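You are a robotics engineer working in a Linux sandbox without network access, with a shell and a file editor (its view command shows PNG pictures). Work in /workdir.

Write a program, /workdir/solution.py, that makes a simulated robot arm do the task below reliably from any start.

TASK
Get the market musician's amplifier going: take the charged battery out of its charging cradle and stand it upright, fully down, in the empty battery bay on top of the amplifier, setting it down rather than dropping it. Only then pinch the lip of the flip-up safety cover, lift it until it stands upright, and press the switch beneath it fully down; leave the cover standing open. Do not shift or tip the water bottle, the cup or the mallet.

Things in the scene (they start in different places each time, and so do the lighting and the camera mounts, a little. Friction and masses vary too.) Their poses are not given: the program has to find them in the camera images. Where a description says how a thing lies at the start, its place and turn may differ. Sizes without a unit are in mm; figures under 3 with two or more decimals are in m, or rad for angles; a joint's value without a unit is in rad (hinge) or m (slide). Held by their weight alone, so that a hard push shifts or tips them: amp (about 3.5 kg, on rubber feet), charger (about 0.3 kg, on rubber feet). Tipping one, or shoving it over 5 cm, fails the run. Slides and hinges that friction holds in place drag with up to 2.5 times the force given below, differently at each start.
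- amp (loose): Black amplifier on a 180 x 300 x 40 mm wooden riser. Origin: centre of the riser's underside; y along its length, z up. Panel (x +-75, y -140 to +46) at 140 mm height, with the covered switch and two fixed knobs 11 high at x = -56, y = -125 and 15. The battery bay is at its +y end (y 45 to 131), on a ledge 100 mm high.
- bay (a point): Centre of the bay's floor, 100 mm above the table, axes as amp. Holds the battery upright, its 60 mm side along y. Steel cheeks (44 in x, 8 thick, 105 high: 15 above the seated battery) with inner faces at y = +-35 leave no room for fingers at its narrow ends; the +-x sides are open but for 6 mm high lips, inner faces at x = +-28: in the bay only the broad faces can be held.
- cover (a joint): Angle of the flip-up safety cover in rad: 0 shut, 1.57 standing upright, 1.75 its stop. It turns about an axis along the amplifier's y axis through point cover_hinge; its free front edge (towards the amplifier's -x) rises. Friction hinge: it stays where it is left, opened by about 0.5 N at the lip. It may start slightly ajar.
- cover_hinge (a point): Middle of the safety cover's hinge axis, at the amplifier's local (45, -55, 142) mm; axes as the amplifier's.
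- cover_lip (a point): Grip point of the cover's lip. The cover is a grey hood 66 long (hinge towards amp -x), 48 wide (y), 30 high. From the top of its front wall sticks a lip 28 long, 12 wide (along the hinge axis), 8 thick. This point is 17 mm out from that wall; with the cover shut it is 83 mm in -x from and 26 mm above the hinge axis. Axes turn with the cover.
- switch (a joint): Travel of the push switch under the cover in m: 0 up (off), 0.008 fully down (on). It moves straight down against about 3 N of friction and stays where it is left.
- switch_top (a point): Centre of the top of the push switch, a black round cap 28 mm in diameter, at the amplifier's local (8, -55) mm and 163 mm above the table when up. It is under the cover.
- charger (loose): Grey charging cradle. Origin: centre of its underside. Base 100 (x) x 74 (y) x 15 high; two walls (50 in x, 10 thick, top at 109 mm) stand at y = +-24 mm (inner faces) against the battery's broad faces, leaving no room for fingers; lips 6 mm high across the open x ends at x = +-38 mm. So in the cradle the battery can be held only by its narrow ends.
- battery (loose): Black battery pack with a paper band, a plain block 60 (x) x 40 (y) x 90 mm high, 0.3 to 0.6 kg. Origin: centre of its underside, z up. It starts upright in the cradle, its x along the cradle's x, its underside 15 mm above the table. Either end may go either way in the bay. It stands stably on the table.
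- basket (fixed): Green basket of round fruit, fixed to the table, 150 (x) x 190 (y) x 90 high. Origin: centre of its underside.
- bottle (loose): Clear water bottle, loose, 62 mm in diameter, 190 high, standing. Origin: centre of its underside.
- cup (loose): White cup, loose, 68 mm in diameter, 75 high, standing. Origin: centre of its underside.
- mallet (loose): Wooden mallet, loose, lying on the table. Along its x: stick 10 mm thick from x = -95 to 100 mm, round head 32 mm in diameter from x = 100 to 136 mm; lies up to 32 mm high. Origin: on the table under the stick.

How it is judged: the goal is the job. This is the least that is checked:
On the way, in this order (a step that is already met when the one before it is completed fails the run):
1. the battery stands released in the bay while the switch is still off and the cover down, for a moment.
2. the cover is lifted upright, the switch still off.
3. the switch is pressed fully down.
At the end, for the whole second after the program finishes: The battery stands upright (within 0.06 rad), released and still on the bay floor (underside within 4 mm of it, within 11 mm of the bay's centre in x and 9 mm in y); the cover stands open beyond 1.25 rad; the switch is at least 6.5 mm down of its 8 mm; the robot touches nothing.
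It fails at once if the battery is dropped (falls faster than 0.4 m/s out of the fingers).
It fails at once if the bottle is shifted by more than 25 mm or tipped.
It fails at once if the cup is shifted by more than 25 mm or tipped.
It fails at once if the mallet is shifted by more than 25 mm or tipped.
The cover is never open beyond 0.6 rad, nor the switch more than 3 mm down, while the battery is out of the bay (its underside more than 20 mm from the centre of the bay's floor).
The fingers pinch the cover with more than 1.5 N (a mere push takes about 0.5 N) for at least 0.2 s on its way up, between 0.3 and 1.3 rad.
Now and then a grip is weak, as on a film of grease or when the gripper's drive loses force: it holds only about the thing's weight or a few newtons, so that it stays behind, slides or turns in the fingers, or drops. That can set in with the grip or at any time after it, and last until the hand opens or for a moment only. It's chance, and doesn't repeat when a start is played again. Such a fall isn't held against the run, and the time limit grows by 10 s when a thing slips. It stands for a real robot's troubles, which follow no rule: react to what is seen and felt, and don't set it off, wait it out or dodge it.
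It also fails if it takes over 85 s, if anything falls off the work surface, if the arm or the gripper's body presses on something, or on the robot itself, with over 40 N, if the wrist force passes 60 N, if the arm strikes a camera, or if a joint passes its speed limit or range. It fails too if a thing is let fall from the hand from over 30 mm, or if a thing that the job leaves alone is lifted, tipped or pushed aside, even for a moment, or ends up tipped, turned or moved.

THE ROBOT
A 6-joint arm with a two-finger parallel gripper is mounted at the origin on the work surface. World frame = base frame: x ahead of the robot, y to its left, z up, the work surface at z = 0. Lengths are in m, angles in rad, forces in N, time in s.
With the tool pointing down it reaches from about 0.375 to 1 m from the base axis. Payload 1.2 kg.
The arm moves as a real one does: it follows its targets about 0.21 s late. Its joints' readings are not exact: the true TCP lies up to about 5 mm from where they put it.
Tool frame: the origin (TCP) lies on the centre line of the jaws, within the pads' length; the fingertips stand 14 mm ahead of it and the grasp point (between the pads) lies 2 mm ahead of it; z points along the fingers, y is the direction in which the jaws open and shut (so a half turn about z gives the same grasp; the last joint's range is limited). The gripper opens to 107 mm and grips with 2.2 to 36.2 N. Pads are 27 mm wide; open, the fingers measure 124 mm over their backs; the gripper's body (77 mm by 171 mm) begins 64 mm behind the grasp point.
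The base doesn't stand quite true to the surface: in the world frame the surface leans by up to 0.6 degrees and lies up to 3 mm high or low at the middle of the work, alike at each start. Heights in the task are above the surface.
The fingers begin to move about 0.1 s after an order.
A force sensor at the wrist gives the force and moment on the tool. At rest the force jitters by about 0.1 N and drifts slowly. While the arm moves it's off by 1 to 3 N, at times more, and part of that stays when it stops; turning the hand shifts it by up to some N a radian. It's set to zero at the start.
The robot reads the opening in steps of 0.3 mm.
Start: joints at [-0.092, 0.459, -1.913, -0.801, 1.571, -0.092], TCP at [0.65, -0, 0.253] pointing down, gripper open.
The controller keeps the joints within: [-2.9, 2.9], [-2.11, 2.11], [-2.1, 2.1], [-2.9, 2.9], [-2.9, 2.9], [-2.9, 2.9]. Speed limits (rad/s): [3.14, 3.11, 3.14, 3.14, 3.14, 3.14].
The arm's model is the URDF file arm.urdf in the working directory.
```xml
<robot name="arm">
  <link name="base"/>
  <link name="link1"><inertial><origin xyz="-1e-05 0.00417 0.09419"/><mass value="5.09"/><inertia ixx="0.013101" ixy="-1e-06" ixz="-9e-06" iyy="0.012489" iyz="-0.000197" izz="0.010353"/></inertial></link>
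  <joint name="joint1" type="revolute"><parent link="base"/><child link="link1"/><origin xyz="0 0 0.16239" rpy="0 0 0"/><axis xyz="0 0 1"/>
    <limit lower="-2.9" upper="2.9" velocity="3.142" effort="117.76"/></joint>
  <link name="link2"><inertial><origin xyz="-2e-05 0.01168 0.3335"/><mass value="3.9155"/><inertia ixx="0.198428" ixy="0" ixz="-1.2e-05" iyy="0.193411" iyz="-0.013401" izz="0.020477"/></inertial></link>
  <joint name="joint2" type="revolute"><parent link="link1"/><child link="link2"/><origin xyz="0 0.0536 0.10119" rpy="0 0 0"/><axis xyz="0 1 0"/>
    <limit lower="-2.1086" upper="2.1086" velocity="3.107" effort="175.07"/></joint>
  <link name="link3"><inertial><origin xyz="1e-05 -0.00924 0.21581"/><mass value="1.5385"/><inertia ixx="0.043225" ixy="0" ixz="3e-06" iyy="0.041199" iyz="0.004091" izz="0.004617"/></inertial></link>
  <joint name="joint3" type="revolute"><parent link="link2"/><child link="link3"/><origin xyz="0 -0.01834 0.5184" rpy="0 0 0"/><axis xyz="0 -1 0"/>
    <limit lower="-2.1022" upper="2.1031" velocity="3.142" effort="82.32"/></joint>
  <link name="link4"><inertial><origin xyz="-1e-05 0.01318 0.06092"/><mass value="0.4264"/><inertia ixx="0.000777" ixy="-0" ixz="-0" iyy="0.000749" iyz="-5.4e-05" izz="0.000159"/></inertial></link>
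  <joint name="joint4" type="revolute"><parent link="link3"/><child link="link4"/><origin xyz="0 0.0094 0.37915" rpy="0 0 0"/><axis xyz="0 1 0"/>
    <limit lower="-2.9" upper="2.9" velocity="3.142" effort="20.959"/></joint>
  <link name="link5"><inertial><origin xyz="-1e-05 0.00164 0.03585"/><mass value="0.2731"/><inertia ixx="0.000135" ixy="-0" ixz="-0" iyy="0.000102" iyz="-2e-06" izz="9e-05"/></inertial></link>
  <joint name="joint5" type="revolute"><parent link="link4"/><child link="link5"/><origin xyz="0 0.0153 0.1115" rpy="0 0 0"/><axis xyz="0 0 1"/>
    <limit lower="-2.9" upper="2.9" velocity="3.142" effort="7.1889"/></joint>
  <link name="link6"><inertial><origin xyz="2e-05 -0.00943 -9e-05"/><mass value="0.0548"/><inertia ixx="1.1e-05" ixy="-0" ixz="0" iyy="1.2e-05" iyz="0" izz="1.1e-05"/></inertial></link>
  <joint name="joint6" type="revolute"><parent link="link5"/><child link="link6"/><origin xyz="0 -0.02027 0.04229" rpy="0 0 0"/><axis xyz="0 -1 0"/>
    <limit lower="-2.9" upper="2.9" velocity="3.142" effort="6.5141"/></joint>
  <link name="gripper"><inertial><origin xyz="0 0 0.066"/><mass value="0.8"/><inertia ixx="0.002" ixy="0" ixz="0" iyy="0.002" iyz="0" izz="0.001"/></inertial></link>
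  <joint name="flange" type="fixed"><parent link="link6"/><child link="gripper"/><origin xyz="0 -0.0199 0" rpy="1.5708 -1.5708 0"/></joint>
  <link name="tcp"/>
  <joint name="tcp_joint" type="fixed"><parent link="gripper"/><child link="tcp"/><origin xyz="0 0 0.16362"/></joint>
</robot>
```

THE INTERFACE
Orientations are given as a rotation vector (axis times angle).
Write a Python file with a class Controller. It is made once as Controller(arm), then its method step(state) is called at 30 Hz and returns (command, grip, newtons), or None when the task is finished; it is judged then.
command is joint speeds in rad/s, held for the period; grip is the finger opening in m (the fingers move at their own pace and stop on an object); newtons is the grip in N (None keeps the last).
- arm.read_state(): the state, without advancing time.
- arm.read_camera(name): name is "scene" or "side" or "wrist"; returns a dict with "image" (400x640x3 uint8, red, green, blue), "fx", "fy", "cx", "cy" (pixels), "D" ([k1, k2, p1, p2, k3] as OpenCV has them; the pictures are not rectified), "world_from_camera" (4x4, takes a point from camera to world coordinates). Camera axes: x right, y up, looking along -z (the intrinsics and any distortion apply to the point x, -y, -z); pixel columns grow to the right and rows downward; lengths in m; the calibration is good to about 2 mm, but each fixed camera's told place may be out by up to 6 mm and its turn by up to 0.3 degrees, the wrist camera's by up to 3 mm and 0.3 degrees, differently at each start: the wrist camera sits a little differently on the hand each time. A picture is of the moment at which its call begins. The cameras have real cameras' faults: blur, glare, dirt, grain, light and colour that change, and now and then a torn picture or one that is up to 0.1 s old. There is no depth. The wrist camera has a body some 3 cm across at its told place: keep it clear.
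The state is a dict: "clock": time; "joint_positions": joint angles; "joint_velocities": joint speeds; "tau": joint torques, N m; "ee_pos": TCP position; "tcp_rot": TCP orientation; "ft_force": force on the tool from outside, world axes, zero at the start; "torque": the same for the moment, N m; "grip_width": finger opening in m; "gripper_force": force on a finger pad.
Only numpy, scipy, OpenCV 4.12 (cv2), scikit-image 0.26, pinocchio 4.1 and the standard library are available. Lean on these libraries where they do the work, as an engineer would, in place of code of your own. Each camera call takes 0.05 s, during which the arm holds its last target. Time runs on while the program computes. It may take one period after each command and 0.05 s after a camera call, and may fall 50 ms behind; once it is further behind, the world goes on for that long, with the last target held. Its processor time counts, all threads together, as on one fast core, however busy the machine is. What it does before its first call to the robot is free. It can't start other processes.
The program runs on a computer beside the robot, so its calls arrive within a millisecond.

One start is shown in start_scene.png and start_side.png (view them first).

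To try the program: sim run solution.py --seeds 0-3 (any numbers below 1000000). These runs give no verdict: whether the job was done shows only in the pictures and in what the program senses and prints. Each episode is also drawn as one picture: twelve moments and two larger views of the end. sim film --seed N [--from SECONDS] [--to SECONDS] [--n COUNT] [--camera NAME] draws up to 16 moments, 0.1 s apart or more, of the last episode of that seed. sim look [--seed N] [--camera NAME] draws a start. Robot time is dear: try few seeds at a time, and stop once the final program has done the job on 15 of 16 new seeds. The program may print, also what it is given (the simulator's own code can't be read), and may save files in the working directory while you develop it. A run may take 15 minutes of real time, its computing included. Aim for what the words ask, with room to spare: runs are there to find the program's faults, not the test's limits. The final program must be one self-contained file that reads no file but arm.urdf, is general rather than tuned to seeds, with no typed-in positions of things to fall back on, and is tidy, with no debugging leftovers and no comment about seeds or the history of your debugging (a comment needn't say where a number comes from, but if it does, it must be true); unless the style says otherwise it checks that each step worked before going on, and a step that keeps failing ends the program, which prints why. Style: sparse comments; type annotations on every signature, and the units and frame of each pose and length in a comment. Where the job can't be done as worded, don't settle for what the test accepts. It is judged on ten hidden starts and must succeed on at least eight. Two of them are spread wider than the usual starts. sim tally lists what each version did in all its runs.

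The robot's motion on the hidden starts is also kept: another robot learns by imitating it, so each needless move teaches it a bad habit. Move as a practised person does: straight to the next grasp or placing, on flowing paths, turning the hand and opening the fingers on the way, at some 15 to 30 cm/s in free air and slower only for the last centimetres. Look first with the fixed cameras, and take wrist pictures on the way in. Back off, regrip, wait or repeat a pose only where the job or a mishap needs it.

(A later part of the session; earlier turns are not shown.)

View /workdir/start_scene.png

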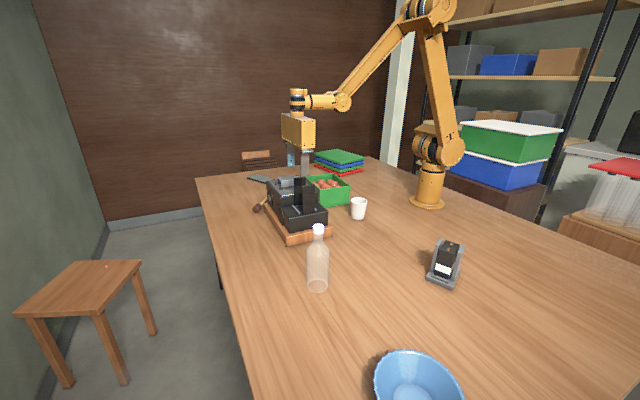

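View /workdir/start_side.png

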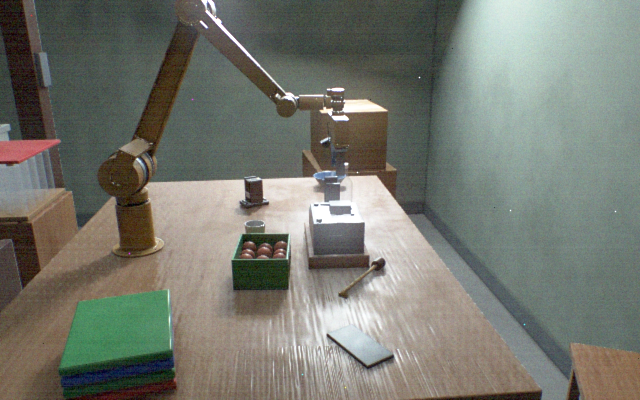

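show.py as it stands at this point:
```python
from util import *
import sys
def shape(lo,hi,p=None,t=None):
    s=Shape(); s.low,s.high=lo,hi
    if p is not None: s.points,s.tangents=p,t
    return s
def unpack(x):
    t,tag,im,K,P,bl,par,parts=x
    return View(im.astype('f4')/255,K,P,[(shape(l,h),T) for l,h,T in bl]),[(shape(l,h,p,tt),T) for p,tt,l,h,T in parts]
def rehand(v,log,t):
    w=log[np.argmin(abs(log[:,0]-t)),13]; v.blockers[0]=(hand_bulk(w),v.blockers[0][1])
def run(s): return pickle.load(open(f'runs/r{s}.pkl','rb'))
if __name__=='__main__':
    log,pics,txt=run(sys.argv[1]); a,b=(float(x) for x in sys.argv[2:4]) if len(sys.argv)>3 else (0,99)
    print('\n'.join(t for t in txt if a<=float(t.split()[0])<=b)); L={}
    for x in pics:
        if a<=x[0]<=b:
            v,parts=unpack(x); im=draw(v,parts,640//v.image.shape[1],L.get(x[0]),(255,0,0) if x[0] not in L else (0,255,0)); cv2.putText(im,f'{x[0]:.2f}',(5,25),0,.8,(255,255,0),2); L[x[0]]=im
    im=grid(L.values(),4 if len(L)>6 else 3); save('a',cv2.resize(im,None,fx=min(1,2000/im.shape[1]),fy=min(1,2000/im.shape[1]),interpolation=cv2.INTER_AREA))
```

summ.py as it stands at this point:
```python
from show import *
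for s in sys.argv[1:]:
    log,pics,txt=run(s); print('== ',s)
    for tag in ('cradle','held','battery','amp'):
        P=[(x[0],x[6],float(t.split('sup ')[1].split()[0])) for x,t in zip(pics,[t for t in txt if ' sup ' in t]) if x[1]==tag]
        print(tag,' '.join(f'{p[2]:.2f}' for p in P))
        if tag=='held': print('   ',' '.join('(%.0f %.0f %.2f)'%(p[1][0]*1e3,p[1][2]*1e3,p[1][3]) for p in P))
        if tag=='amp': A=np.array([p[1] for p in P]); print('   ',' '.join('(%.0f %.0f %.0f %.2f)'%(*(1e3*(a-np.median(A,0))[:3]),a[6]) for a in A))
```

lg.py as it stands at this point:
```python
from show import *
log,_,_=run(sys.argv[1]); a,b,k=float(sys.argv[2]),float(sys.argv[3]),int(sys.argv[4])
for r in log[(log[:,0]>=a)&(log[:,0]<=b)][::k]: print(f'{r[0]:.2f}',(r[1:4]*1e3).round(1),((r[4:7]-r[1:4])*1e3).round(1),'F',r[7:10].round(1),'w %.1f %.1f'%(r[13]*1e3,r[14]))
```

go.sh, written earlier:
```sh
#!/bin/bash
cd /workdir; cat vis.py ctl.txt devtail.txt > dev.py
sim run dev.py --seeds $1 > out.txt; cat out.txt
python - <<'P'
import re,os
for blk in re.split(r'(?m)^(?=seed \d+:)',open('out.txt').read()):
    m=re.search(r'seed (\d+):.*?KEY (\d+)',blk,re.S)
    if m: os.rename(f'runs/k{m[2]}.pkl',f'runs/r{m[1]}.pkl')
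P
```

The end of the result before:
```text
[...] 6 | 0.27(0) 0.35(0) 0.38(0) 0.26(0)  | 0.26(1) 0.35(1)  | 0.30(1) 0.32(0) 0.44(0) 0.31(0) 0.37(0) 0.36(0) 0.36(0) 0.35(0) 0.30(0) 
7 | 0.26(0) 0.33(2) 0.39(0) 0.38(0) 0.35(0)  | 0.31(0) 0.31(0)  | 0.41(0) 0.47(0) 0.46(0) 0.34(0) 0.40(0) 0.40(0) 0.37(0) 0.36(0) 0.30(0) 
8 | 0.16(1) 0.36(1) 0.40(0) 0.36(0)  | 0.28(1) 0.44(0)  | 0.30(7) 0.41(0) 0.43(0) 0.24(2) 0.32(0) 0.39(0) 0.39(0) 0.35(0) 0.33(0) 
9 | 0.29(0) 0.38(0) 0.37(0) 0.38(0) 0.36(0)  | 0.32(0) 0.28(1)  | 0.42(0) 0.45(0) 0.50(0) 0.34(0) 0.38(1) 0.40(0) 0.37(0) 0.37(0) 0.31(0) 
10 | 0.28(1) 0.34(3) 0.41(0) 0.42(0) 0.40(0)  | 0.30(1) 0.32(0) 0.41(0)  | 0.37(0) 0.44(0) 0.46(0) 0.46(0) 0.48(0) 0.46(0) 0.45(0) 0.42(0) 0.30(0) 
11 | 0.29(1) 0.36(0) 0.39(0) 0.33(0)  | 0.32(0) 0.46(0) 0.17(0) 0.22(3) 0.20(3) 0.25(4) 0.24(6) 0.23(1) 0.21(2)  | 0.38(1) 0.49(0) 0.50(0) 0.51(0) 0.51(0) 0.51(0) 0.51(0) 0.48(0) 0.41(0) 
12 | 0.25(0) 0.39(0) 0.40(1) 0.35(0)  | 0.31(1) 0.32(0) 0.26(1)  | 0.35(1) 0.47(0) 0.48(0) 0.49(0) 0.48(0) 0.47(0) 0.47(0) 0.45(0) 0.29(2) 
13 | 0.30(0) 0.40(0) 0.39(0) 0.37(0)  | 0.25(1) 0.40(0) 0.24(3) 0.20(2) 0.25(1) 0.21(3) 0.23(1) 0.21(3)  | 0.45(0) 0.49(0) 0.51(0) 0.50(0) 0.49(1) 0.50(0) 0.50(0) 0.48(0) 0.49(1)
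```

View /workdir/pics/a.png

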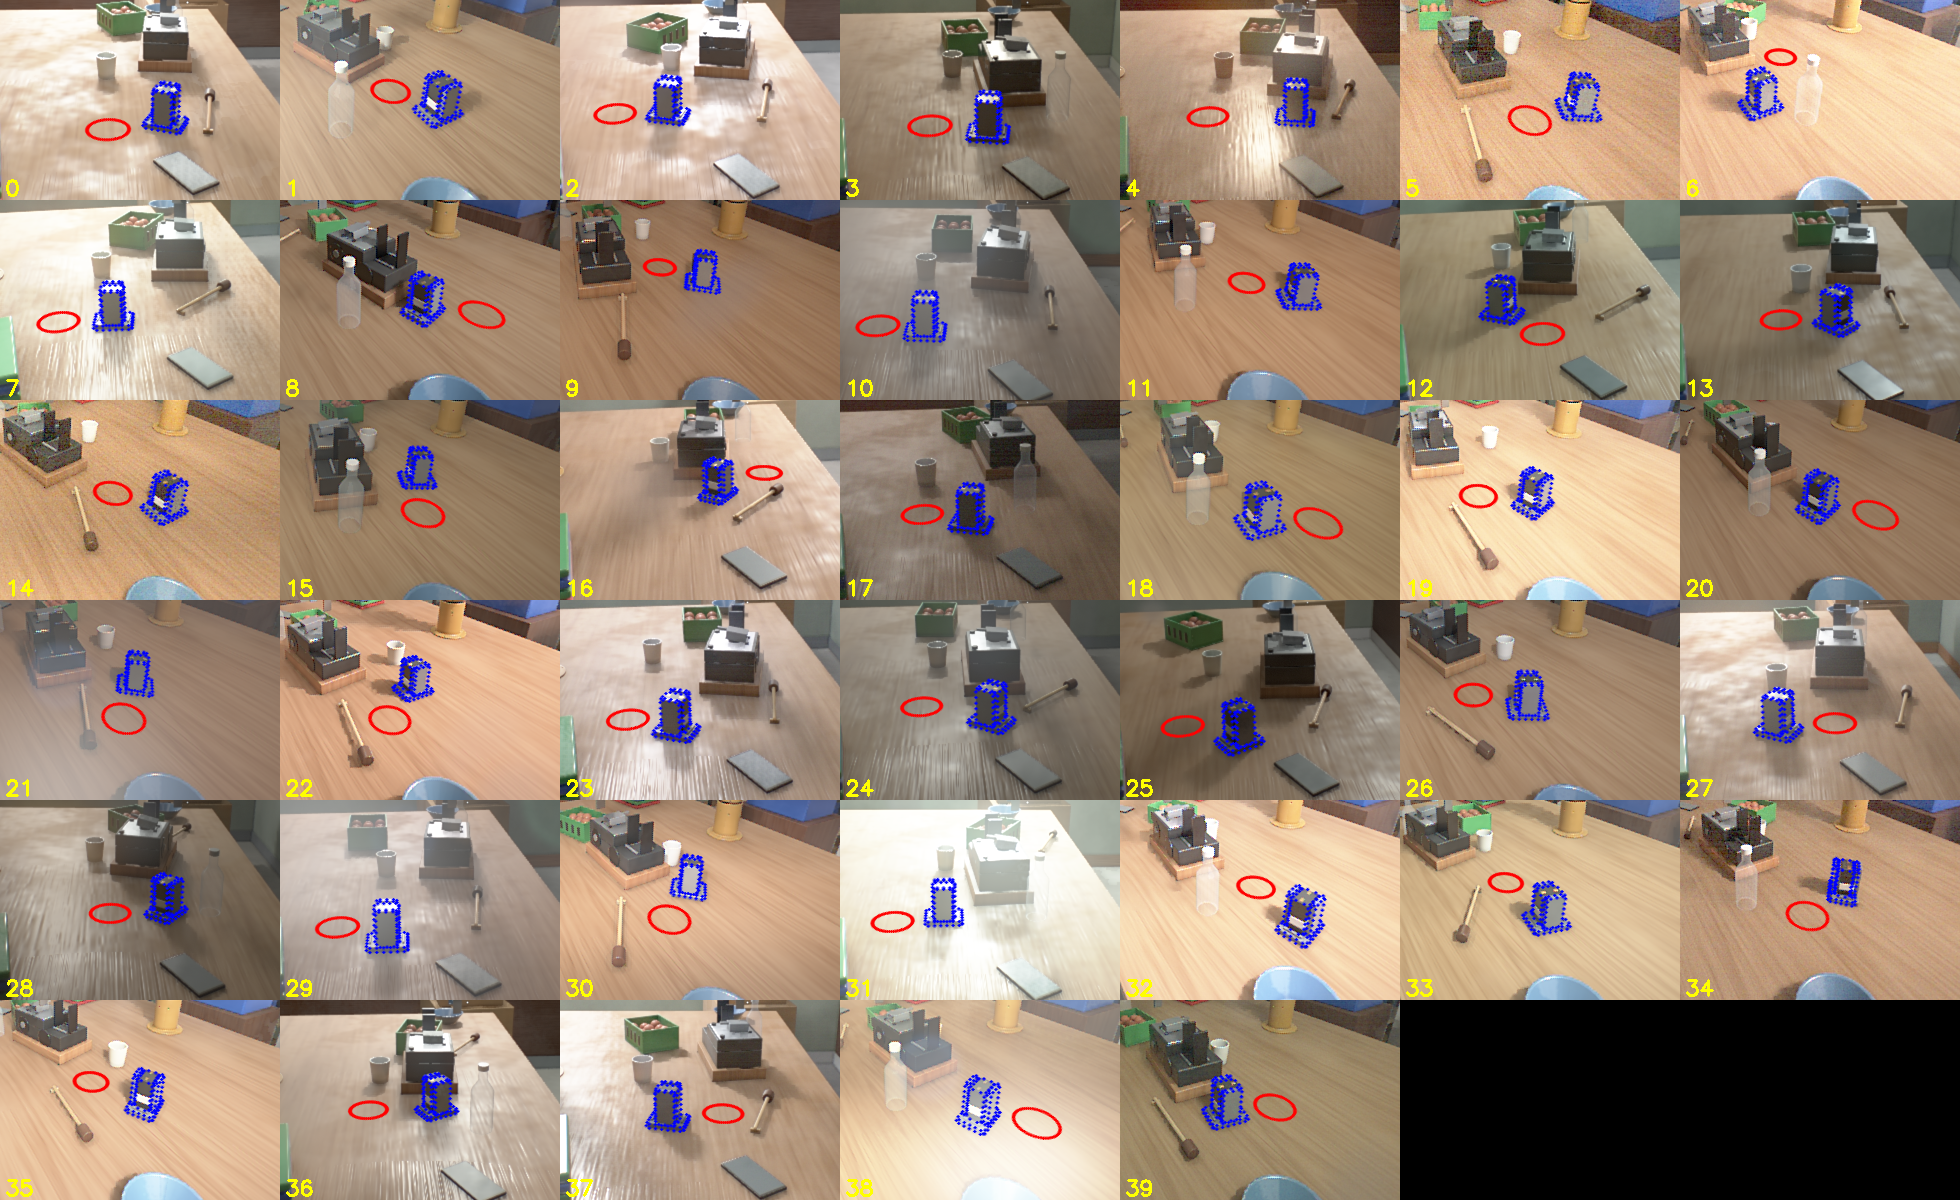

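```bash
cd /workdir; cat > mkinj.py <<'E'
import sys,pickle
plan=dict(a.split(':',1) for a in sys.argv[1:])
keys={int(pickle.load(open(f'data/s{s}.pkl','rb'))['scene']['world_from_camera'][0,3]*1e7):v for s,v in plan.items()}
open('inj.txt','w').write(f'''
_PLAN={keys}
'''+'''
def INJECT(s,r):
    # mode,phase,delay,duration
    if s.inj is None:
        m,ph,dl,du=_PLAN[int(s.survey.views[0].pose[0,3]*1e7)].split(','); s.inj=dict(m=m,ph=ph.split('+'),dl=float(dl),du=float(du),t=None,on=False,over=False)
    j=s.inj
    if j['t'] is None and all(p in s.names for p in j['ph']): j['t']=s.clock+j['dl']
    if j['t'] is not None and s.clock>=j['t'] and not j['over']:
        if not j['on']: s.note('INJECT '+j['m']); j['on']=True
        if s.clock>j['t']+j['du'] or s.opening>0: j['over']=True; j['on']=False
        elif j['m']=='open': return r[0],s.size+.003 if 'swing_cover' not in s.names else .02,r[2]
        else: return r[0],r[1],2.2
    return r
_sense=Controller.sense
def _s(s,st):
    _sense(s,st)
    if s.inj and s.inj['on'] and s.inj['m']!='drive': s.pad_force=s.squeeze
Controller.sense=_s
''')
E
python mkinj.py 14:open,stand_on_table+carry,0,0.8 15:grease,seat_in_bay+carry,0.5,9 16:open,seat_in_bay+carry,1.3,0.3 17:open,swing_cover,0.6,0.6; ./go.sh 14-17 inj.txt
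```

```text
seed 14: ran (30.17 s, 1.79 s of it while the program computed)
  peaks (forces smoothed over 0.04 s; joint_speed as a share of its limit): {'wrist_N': 22.25, 'joint_speed': 0.51}
  printed:
    At 7.2 s the battery slipped out of the fingers; looking for it.
    Done: the battery is in the bay, the cover stands open and the switch is down.
    0.0 grip f0 lean 0.20 bayf0 | 6.1 INJECT open | 7.6 spot True [0.51 l1.00 [0.46 0.4  0.01 0.04 0.02 0.  ]] [0.50 l1.00 [0.46 0.4  0.01 0.04 0.02 0.  ]] [0.00 l0.00 [0.64 0.09 0.1  1.78 0.   0.  ]] [0.00 l0.00 [0.62 0.07 0.1  1.62 0.   0.  ]] | 7.6 grip f0 lean 0.25 bayf0 | 13.3 lower True -1.6 | 20.2 lower True 0.5 | 20.4 seat [ 1.4 -0.1  0.2] tilt 0.012 | 28.2 lower True -0.0
    KEY 901763485 end 28.88 cover 1.55
seed 15: ran (25.75 s, 1.77 s of it while the program computed)
  peaks (forces smoothed over 0.04 s; joint_speed as a share of its limit): {'wrist_N': 22.0, 'joint_speed': 0.51}
  printed:
    Done: the battery is in the bay, the cover stands open and the switch is down.
    0.0 grip f0 lean 0.75 bayf0 | 8.9 lower True 1.4 | 11.5 INJECT grease | 15.5 lower True 0.8 | 15.7 seat [1.6 1.4 0.8] tilt 0.009 | 23.8 lower True 0.1
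    KEY 25214454 end 24.45 cover 1.55
seed 16: ran (22.82 s, 2.31 s of it while the program computed)
  peaks (forces smoothed over 0.04 s; joint_speed as a share of its limit): {'wrist_N': 5.91, 'joint_speed': 0.51}
  printed:
    At 6.8 s the fingers didn't close firmly on the battery; looking for it.
    At 12.8 s the fingers didn't close firmly on the battery; looking for it.
    At 15.3 s the fingers didn't close firmly on the battery; looking for it.
    At 17.9 s the fingers didn't close firmly on the battery; looking for it.
    At 20.4 s the fingers didn't close firmly on the battery; looking for it.
    Stopped: the battery couldn't be brought into the bay in five tries.
    0.0 grip f1 lean 0.00 bayf1 | 7.8 spot False [0.36 l0.16 [ 0.58 -0.23  0.02 -0.66  0.   -0.01]] [0.29 l0.05 [ 0.57 -0.24  0.02 -0.68  0.    0.  ]] [0.00 l0.00 [0.55 0.13 0.1  1.47 0.   0.  ]] [0.00 l0.00 [0.53 0.11 0.1  1.31 0.   0.  ]] | 8.9 spot True [0.54 l0.57 [ 0.58 -0.23 -0.    4.03  0.    0.01]] [0.54 l0.57 [ 0.58 -0.23 -0.    0.89 -0.   -0.01]] [0.41 l0.25 [ 0.55 -0.26  0.02  2.48 -0.    1.58]] [0.35 l0.14 [ 0.57 -0.24  0.01 -0.68 -0.    0.  ]] | 13.8 spot True [0.50 l0.79 [ 0.58 -0.23  0.    4.02  0.01  0.01]] [0.50 l0.79 [ 0.58 -0.23  0.    4.02  0.01  0.01]] [0.34 l0.09 [ 0.57 -0.24  0.02 -0.68  0.    0.  ]] [0.32 l0.14 [ 0.58 -0.23  0.02 -0.68 -0.01 -0.01]] | 16.3 spot True [0.47 l0.75 [ 0.58 -0.23  0.01  4.03  0.02  0.02]] [0.47 l0.75 [ 0.58 -0.23  0.01  4.03  0.02  0.02]] [0.33 l0.12 [ 0.57 -0.24  0.02 -0.68  0.01  0.  ]] [0.32 l0.09 [ 0.58 -0.24  0.01 -0.68  0.01  0.01]] | 18.9 spot True [0.54 l1.00 [ 0.58 -0.23  0.01  4.03  0.02  0.02]] [0.54 l1.00 [ 0.58 -0.23  0.01  4.03  0.02  0.02]] [0.32 l0.02 [ 0.57 -0.24  0.02 -0.68  0.    0.01]] [0.32 l0.05 [ 0.58 -0.23  0.02 -0.68 -0.01 -0.  ]] | 21.4 spot True [0.44 l0.53 [ 0.58 -0.23  0.01  4.03  0.02  0.02]] [0.44 l0.53 [ 0.58 -0.23  0.01  4.03  0.02  0.02]] [0.34 l0.13 [ 0.57 -0.24  0.02 -0.68  0.    0.01]] [0.29 l0.07 [ 0.58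 -0.23  0.02 -0.66 -0.01  0.  ]]
    KEY 251082144 end 21.4 cover 0.19
seed 17: ran (31.67 s, 1.88 s of it while the program computed)
  peaks (forces smoothed over 0.04 s; joint_speed as a share of its limit): {'wrist_N': 24.49, 'joint_speed': 0.51}
  printed:
    At 22.5 s the cover isn't up; taking its lip again.
    Done: the battery is in the bay, the cover stands open and the switch is down.
    0.0 grip f0 lean 0.00 bayf0 | 9.1 lower True -0.9 | 17.8 lower True -1.0 | 18.0 seat [ 3.4 -1.2  0.8] tilt 0.007 | 21.8 INJECT open | 29.7 lower True 0.7
    KEY 891822925 end 30.37 cover 1.62
seed 14 drawn, picture: /workdir/pics/film_61_14.png
seed 15 drawn, picture: /workdir/pics/film_61_15.png
seed 16 drawn, picture: /workdir/pics/film_61_16.png
seed 17 drawn, picture: /workdir/pics/film_61_17.png
4 run
```

```bash
cd /workdir; python show.py 16 0 9.5| cut -c1-200; python summ.py 15; python lg.py 15 11.4 13.5 6
```

View /workdir/pics/a.png

```text
0.00 amp [ 0.5434  0.041  -0.0008 -0.102   0.0048 -0.003   0.1898] sup 0.34 n 312 @ [0.6497 0.     0.2522]
0.00 grip f1 lean 0.00 bayf1
4.67 cradle [ 0.5626 -0.2362 -0.0006 -0.6049  0.     -0.0005  0.0009] sup 0.21 n 29 @ [ 0.6004 -0.3174  0.2359]
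4.99 cradle [ 0.5705 -0.2227 -0.0056 -2.2474 -0.0019 -0.0001  0.0021] sup 0.18 n 454 @ [ 0.5766 -0.2647  0.2084]
5.31 cradle [ 0.5637 -0.2325 -0.0024 -0.6698  0.0034 -0.0015 -0.0054] sup 0.25 n 352 @ [ 0.5645 -0.2404  0.1841]
5.62 cradle [ 0.5708 -0.2392 -0.0005 -0.6813  0.004  -0.0012  0.0018] sup 0.25 n 301 @ [ 0.5637 -0.237   0.1545]
5.94 cradle [ 0.5709 -0.2392  0.     -0.6848  0.0042 -0.0012  0.0089] sup 0.21 n 289 @ [ 0.5657 -0.2365  0.1267]
7.83 spot [ 0.5782 -0.2266  0.0164 -0.6554  0.0016 -0.0072] sup 0.33 n 180 @ [ 0.5737 -0.243   0.1514]
7.83 spot False [0.36 l0.16 [ 0.58 -0.23  0.02 -0.66  0.   -0.01]] [0.29 l0.05 [ 0.57 -0.24  0.02 -0.68  0.    0.  ]] [0.00 l0.00 [0.55 0.13 0.1  1.47 0.   0.  ]] [0.00 l0.00 [0.53 0.11 0.1  1.31 0.  
8.94 spot [ 0.5793 -0.2314 -0.0003  4.0348  0.0032  0.0077] sup 0.43 n 119 @ [ 0.5795 -0.2462  0.2944]
8.94 spot True [0.54 l0.57 [ 0.58 -0.23 -0.    4.03  0.    0.01]] [0.54 l0.57 [ 0.58 -0.23 -0.    0.89 -0.   -0.01]] [0.41 l0.25 [ 0.55 -0.26  0.02  2.48 -0.    1.58]] [0.35 l0.14 [ 0.57 -0.24  0.01 -
==  15
cradle 0.26 0.38 0.35 0.36 0.33
held 0.25 0.37 0.40 0.44 0.46 0.44 0.47 0.47 0.45 0.42 0.44 0.42 0.41 0.40 0.36
    (-1 3 -0.01) (0 3 -0.03) (0 3 -0.03) (-0 3 -0.03) (-3 1 -0.05) (-3 -5 0.01) (-2 -5 0.01) (-3 -5 0.01) (-2 -5 0.01) (-2 -4 0.02) (-2 -4 0.02) (-2 -4 0.03) (-2 -4 0.03) (-2 -4 0.04) (-1 -3 0.03)
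battery 0.27 0.27 0.39
amp 0.34 0.41 0.51 0.50 0.49 0.48 0.47 0.29 0.38 0.39 0.38 0.37 0.34
    (0 1 1 0.23) (0 -0 0 0.23) (1 0 -0 0.23) (0 0 -0 0.23) (0 -0 -0 0.23) (0 0 -1 0.23) (0 0 -1 0.23) (-1 -0 0 0.23) (-1 -0 -0 0.23) (-1 -1 0 0.22) (-0 -1 0 0.24) (-1 1 1 1.55) (-1 0 1 1.55)
11.42 [511.2 392.7 109.3] [ 0.6  0.3 49.2] F [ 1.3 -0.4 -3.1] w 39.9 35.9
11.62 [511.6 392.9 151.8] [ 1.3 -0.7 62.6] F [ 0.4 -0.2 -3.9] w 39.9 2.2
11.87 [514.9 391.7 216.7] [ 9.1 -9.  50.2] F [ 0.1 -0.5 -2.6] w 39.9 2.2
12.07 [523.9 383.  258.5] [ 29.  -27.9  42. ] F [-1.6  1.  -3.3] w 39.9 2.2
12.32 [554.9 353.5 297.3] [ 35.1 -38.5  10.1] F [-1.7 -0.8 -1.4] w 39.9 2.2
12.52 [584.5 320.7 306.6] [ 39.9 -49.9   0.8] F [ 0.7 -1.4 -3.6] w 39.9 2.2
12.77 [622.4 272.1 307.9] [ 30.9 -45.7  -4.8] F [ 0.8  0.4 -4.1] w 39.9 2.2
13.02 [651.3 227.9 301.7] [ 11.5 -18.3 -11.4] F [ 1.2 -2.7 -2.7] w 39.9 2.2
13.27 [661.  211.8 291.7] [ 1.2 -2.7 -6. ] F [ 0.7 -2.6 -3.3] w 39.9 2.2
```

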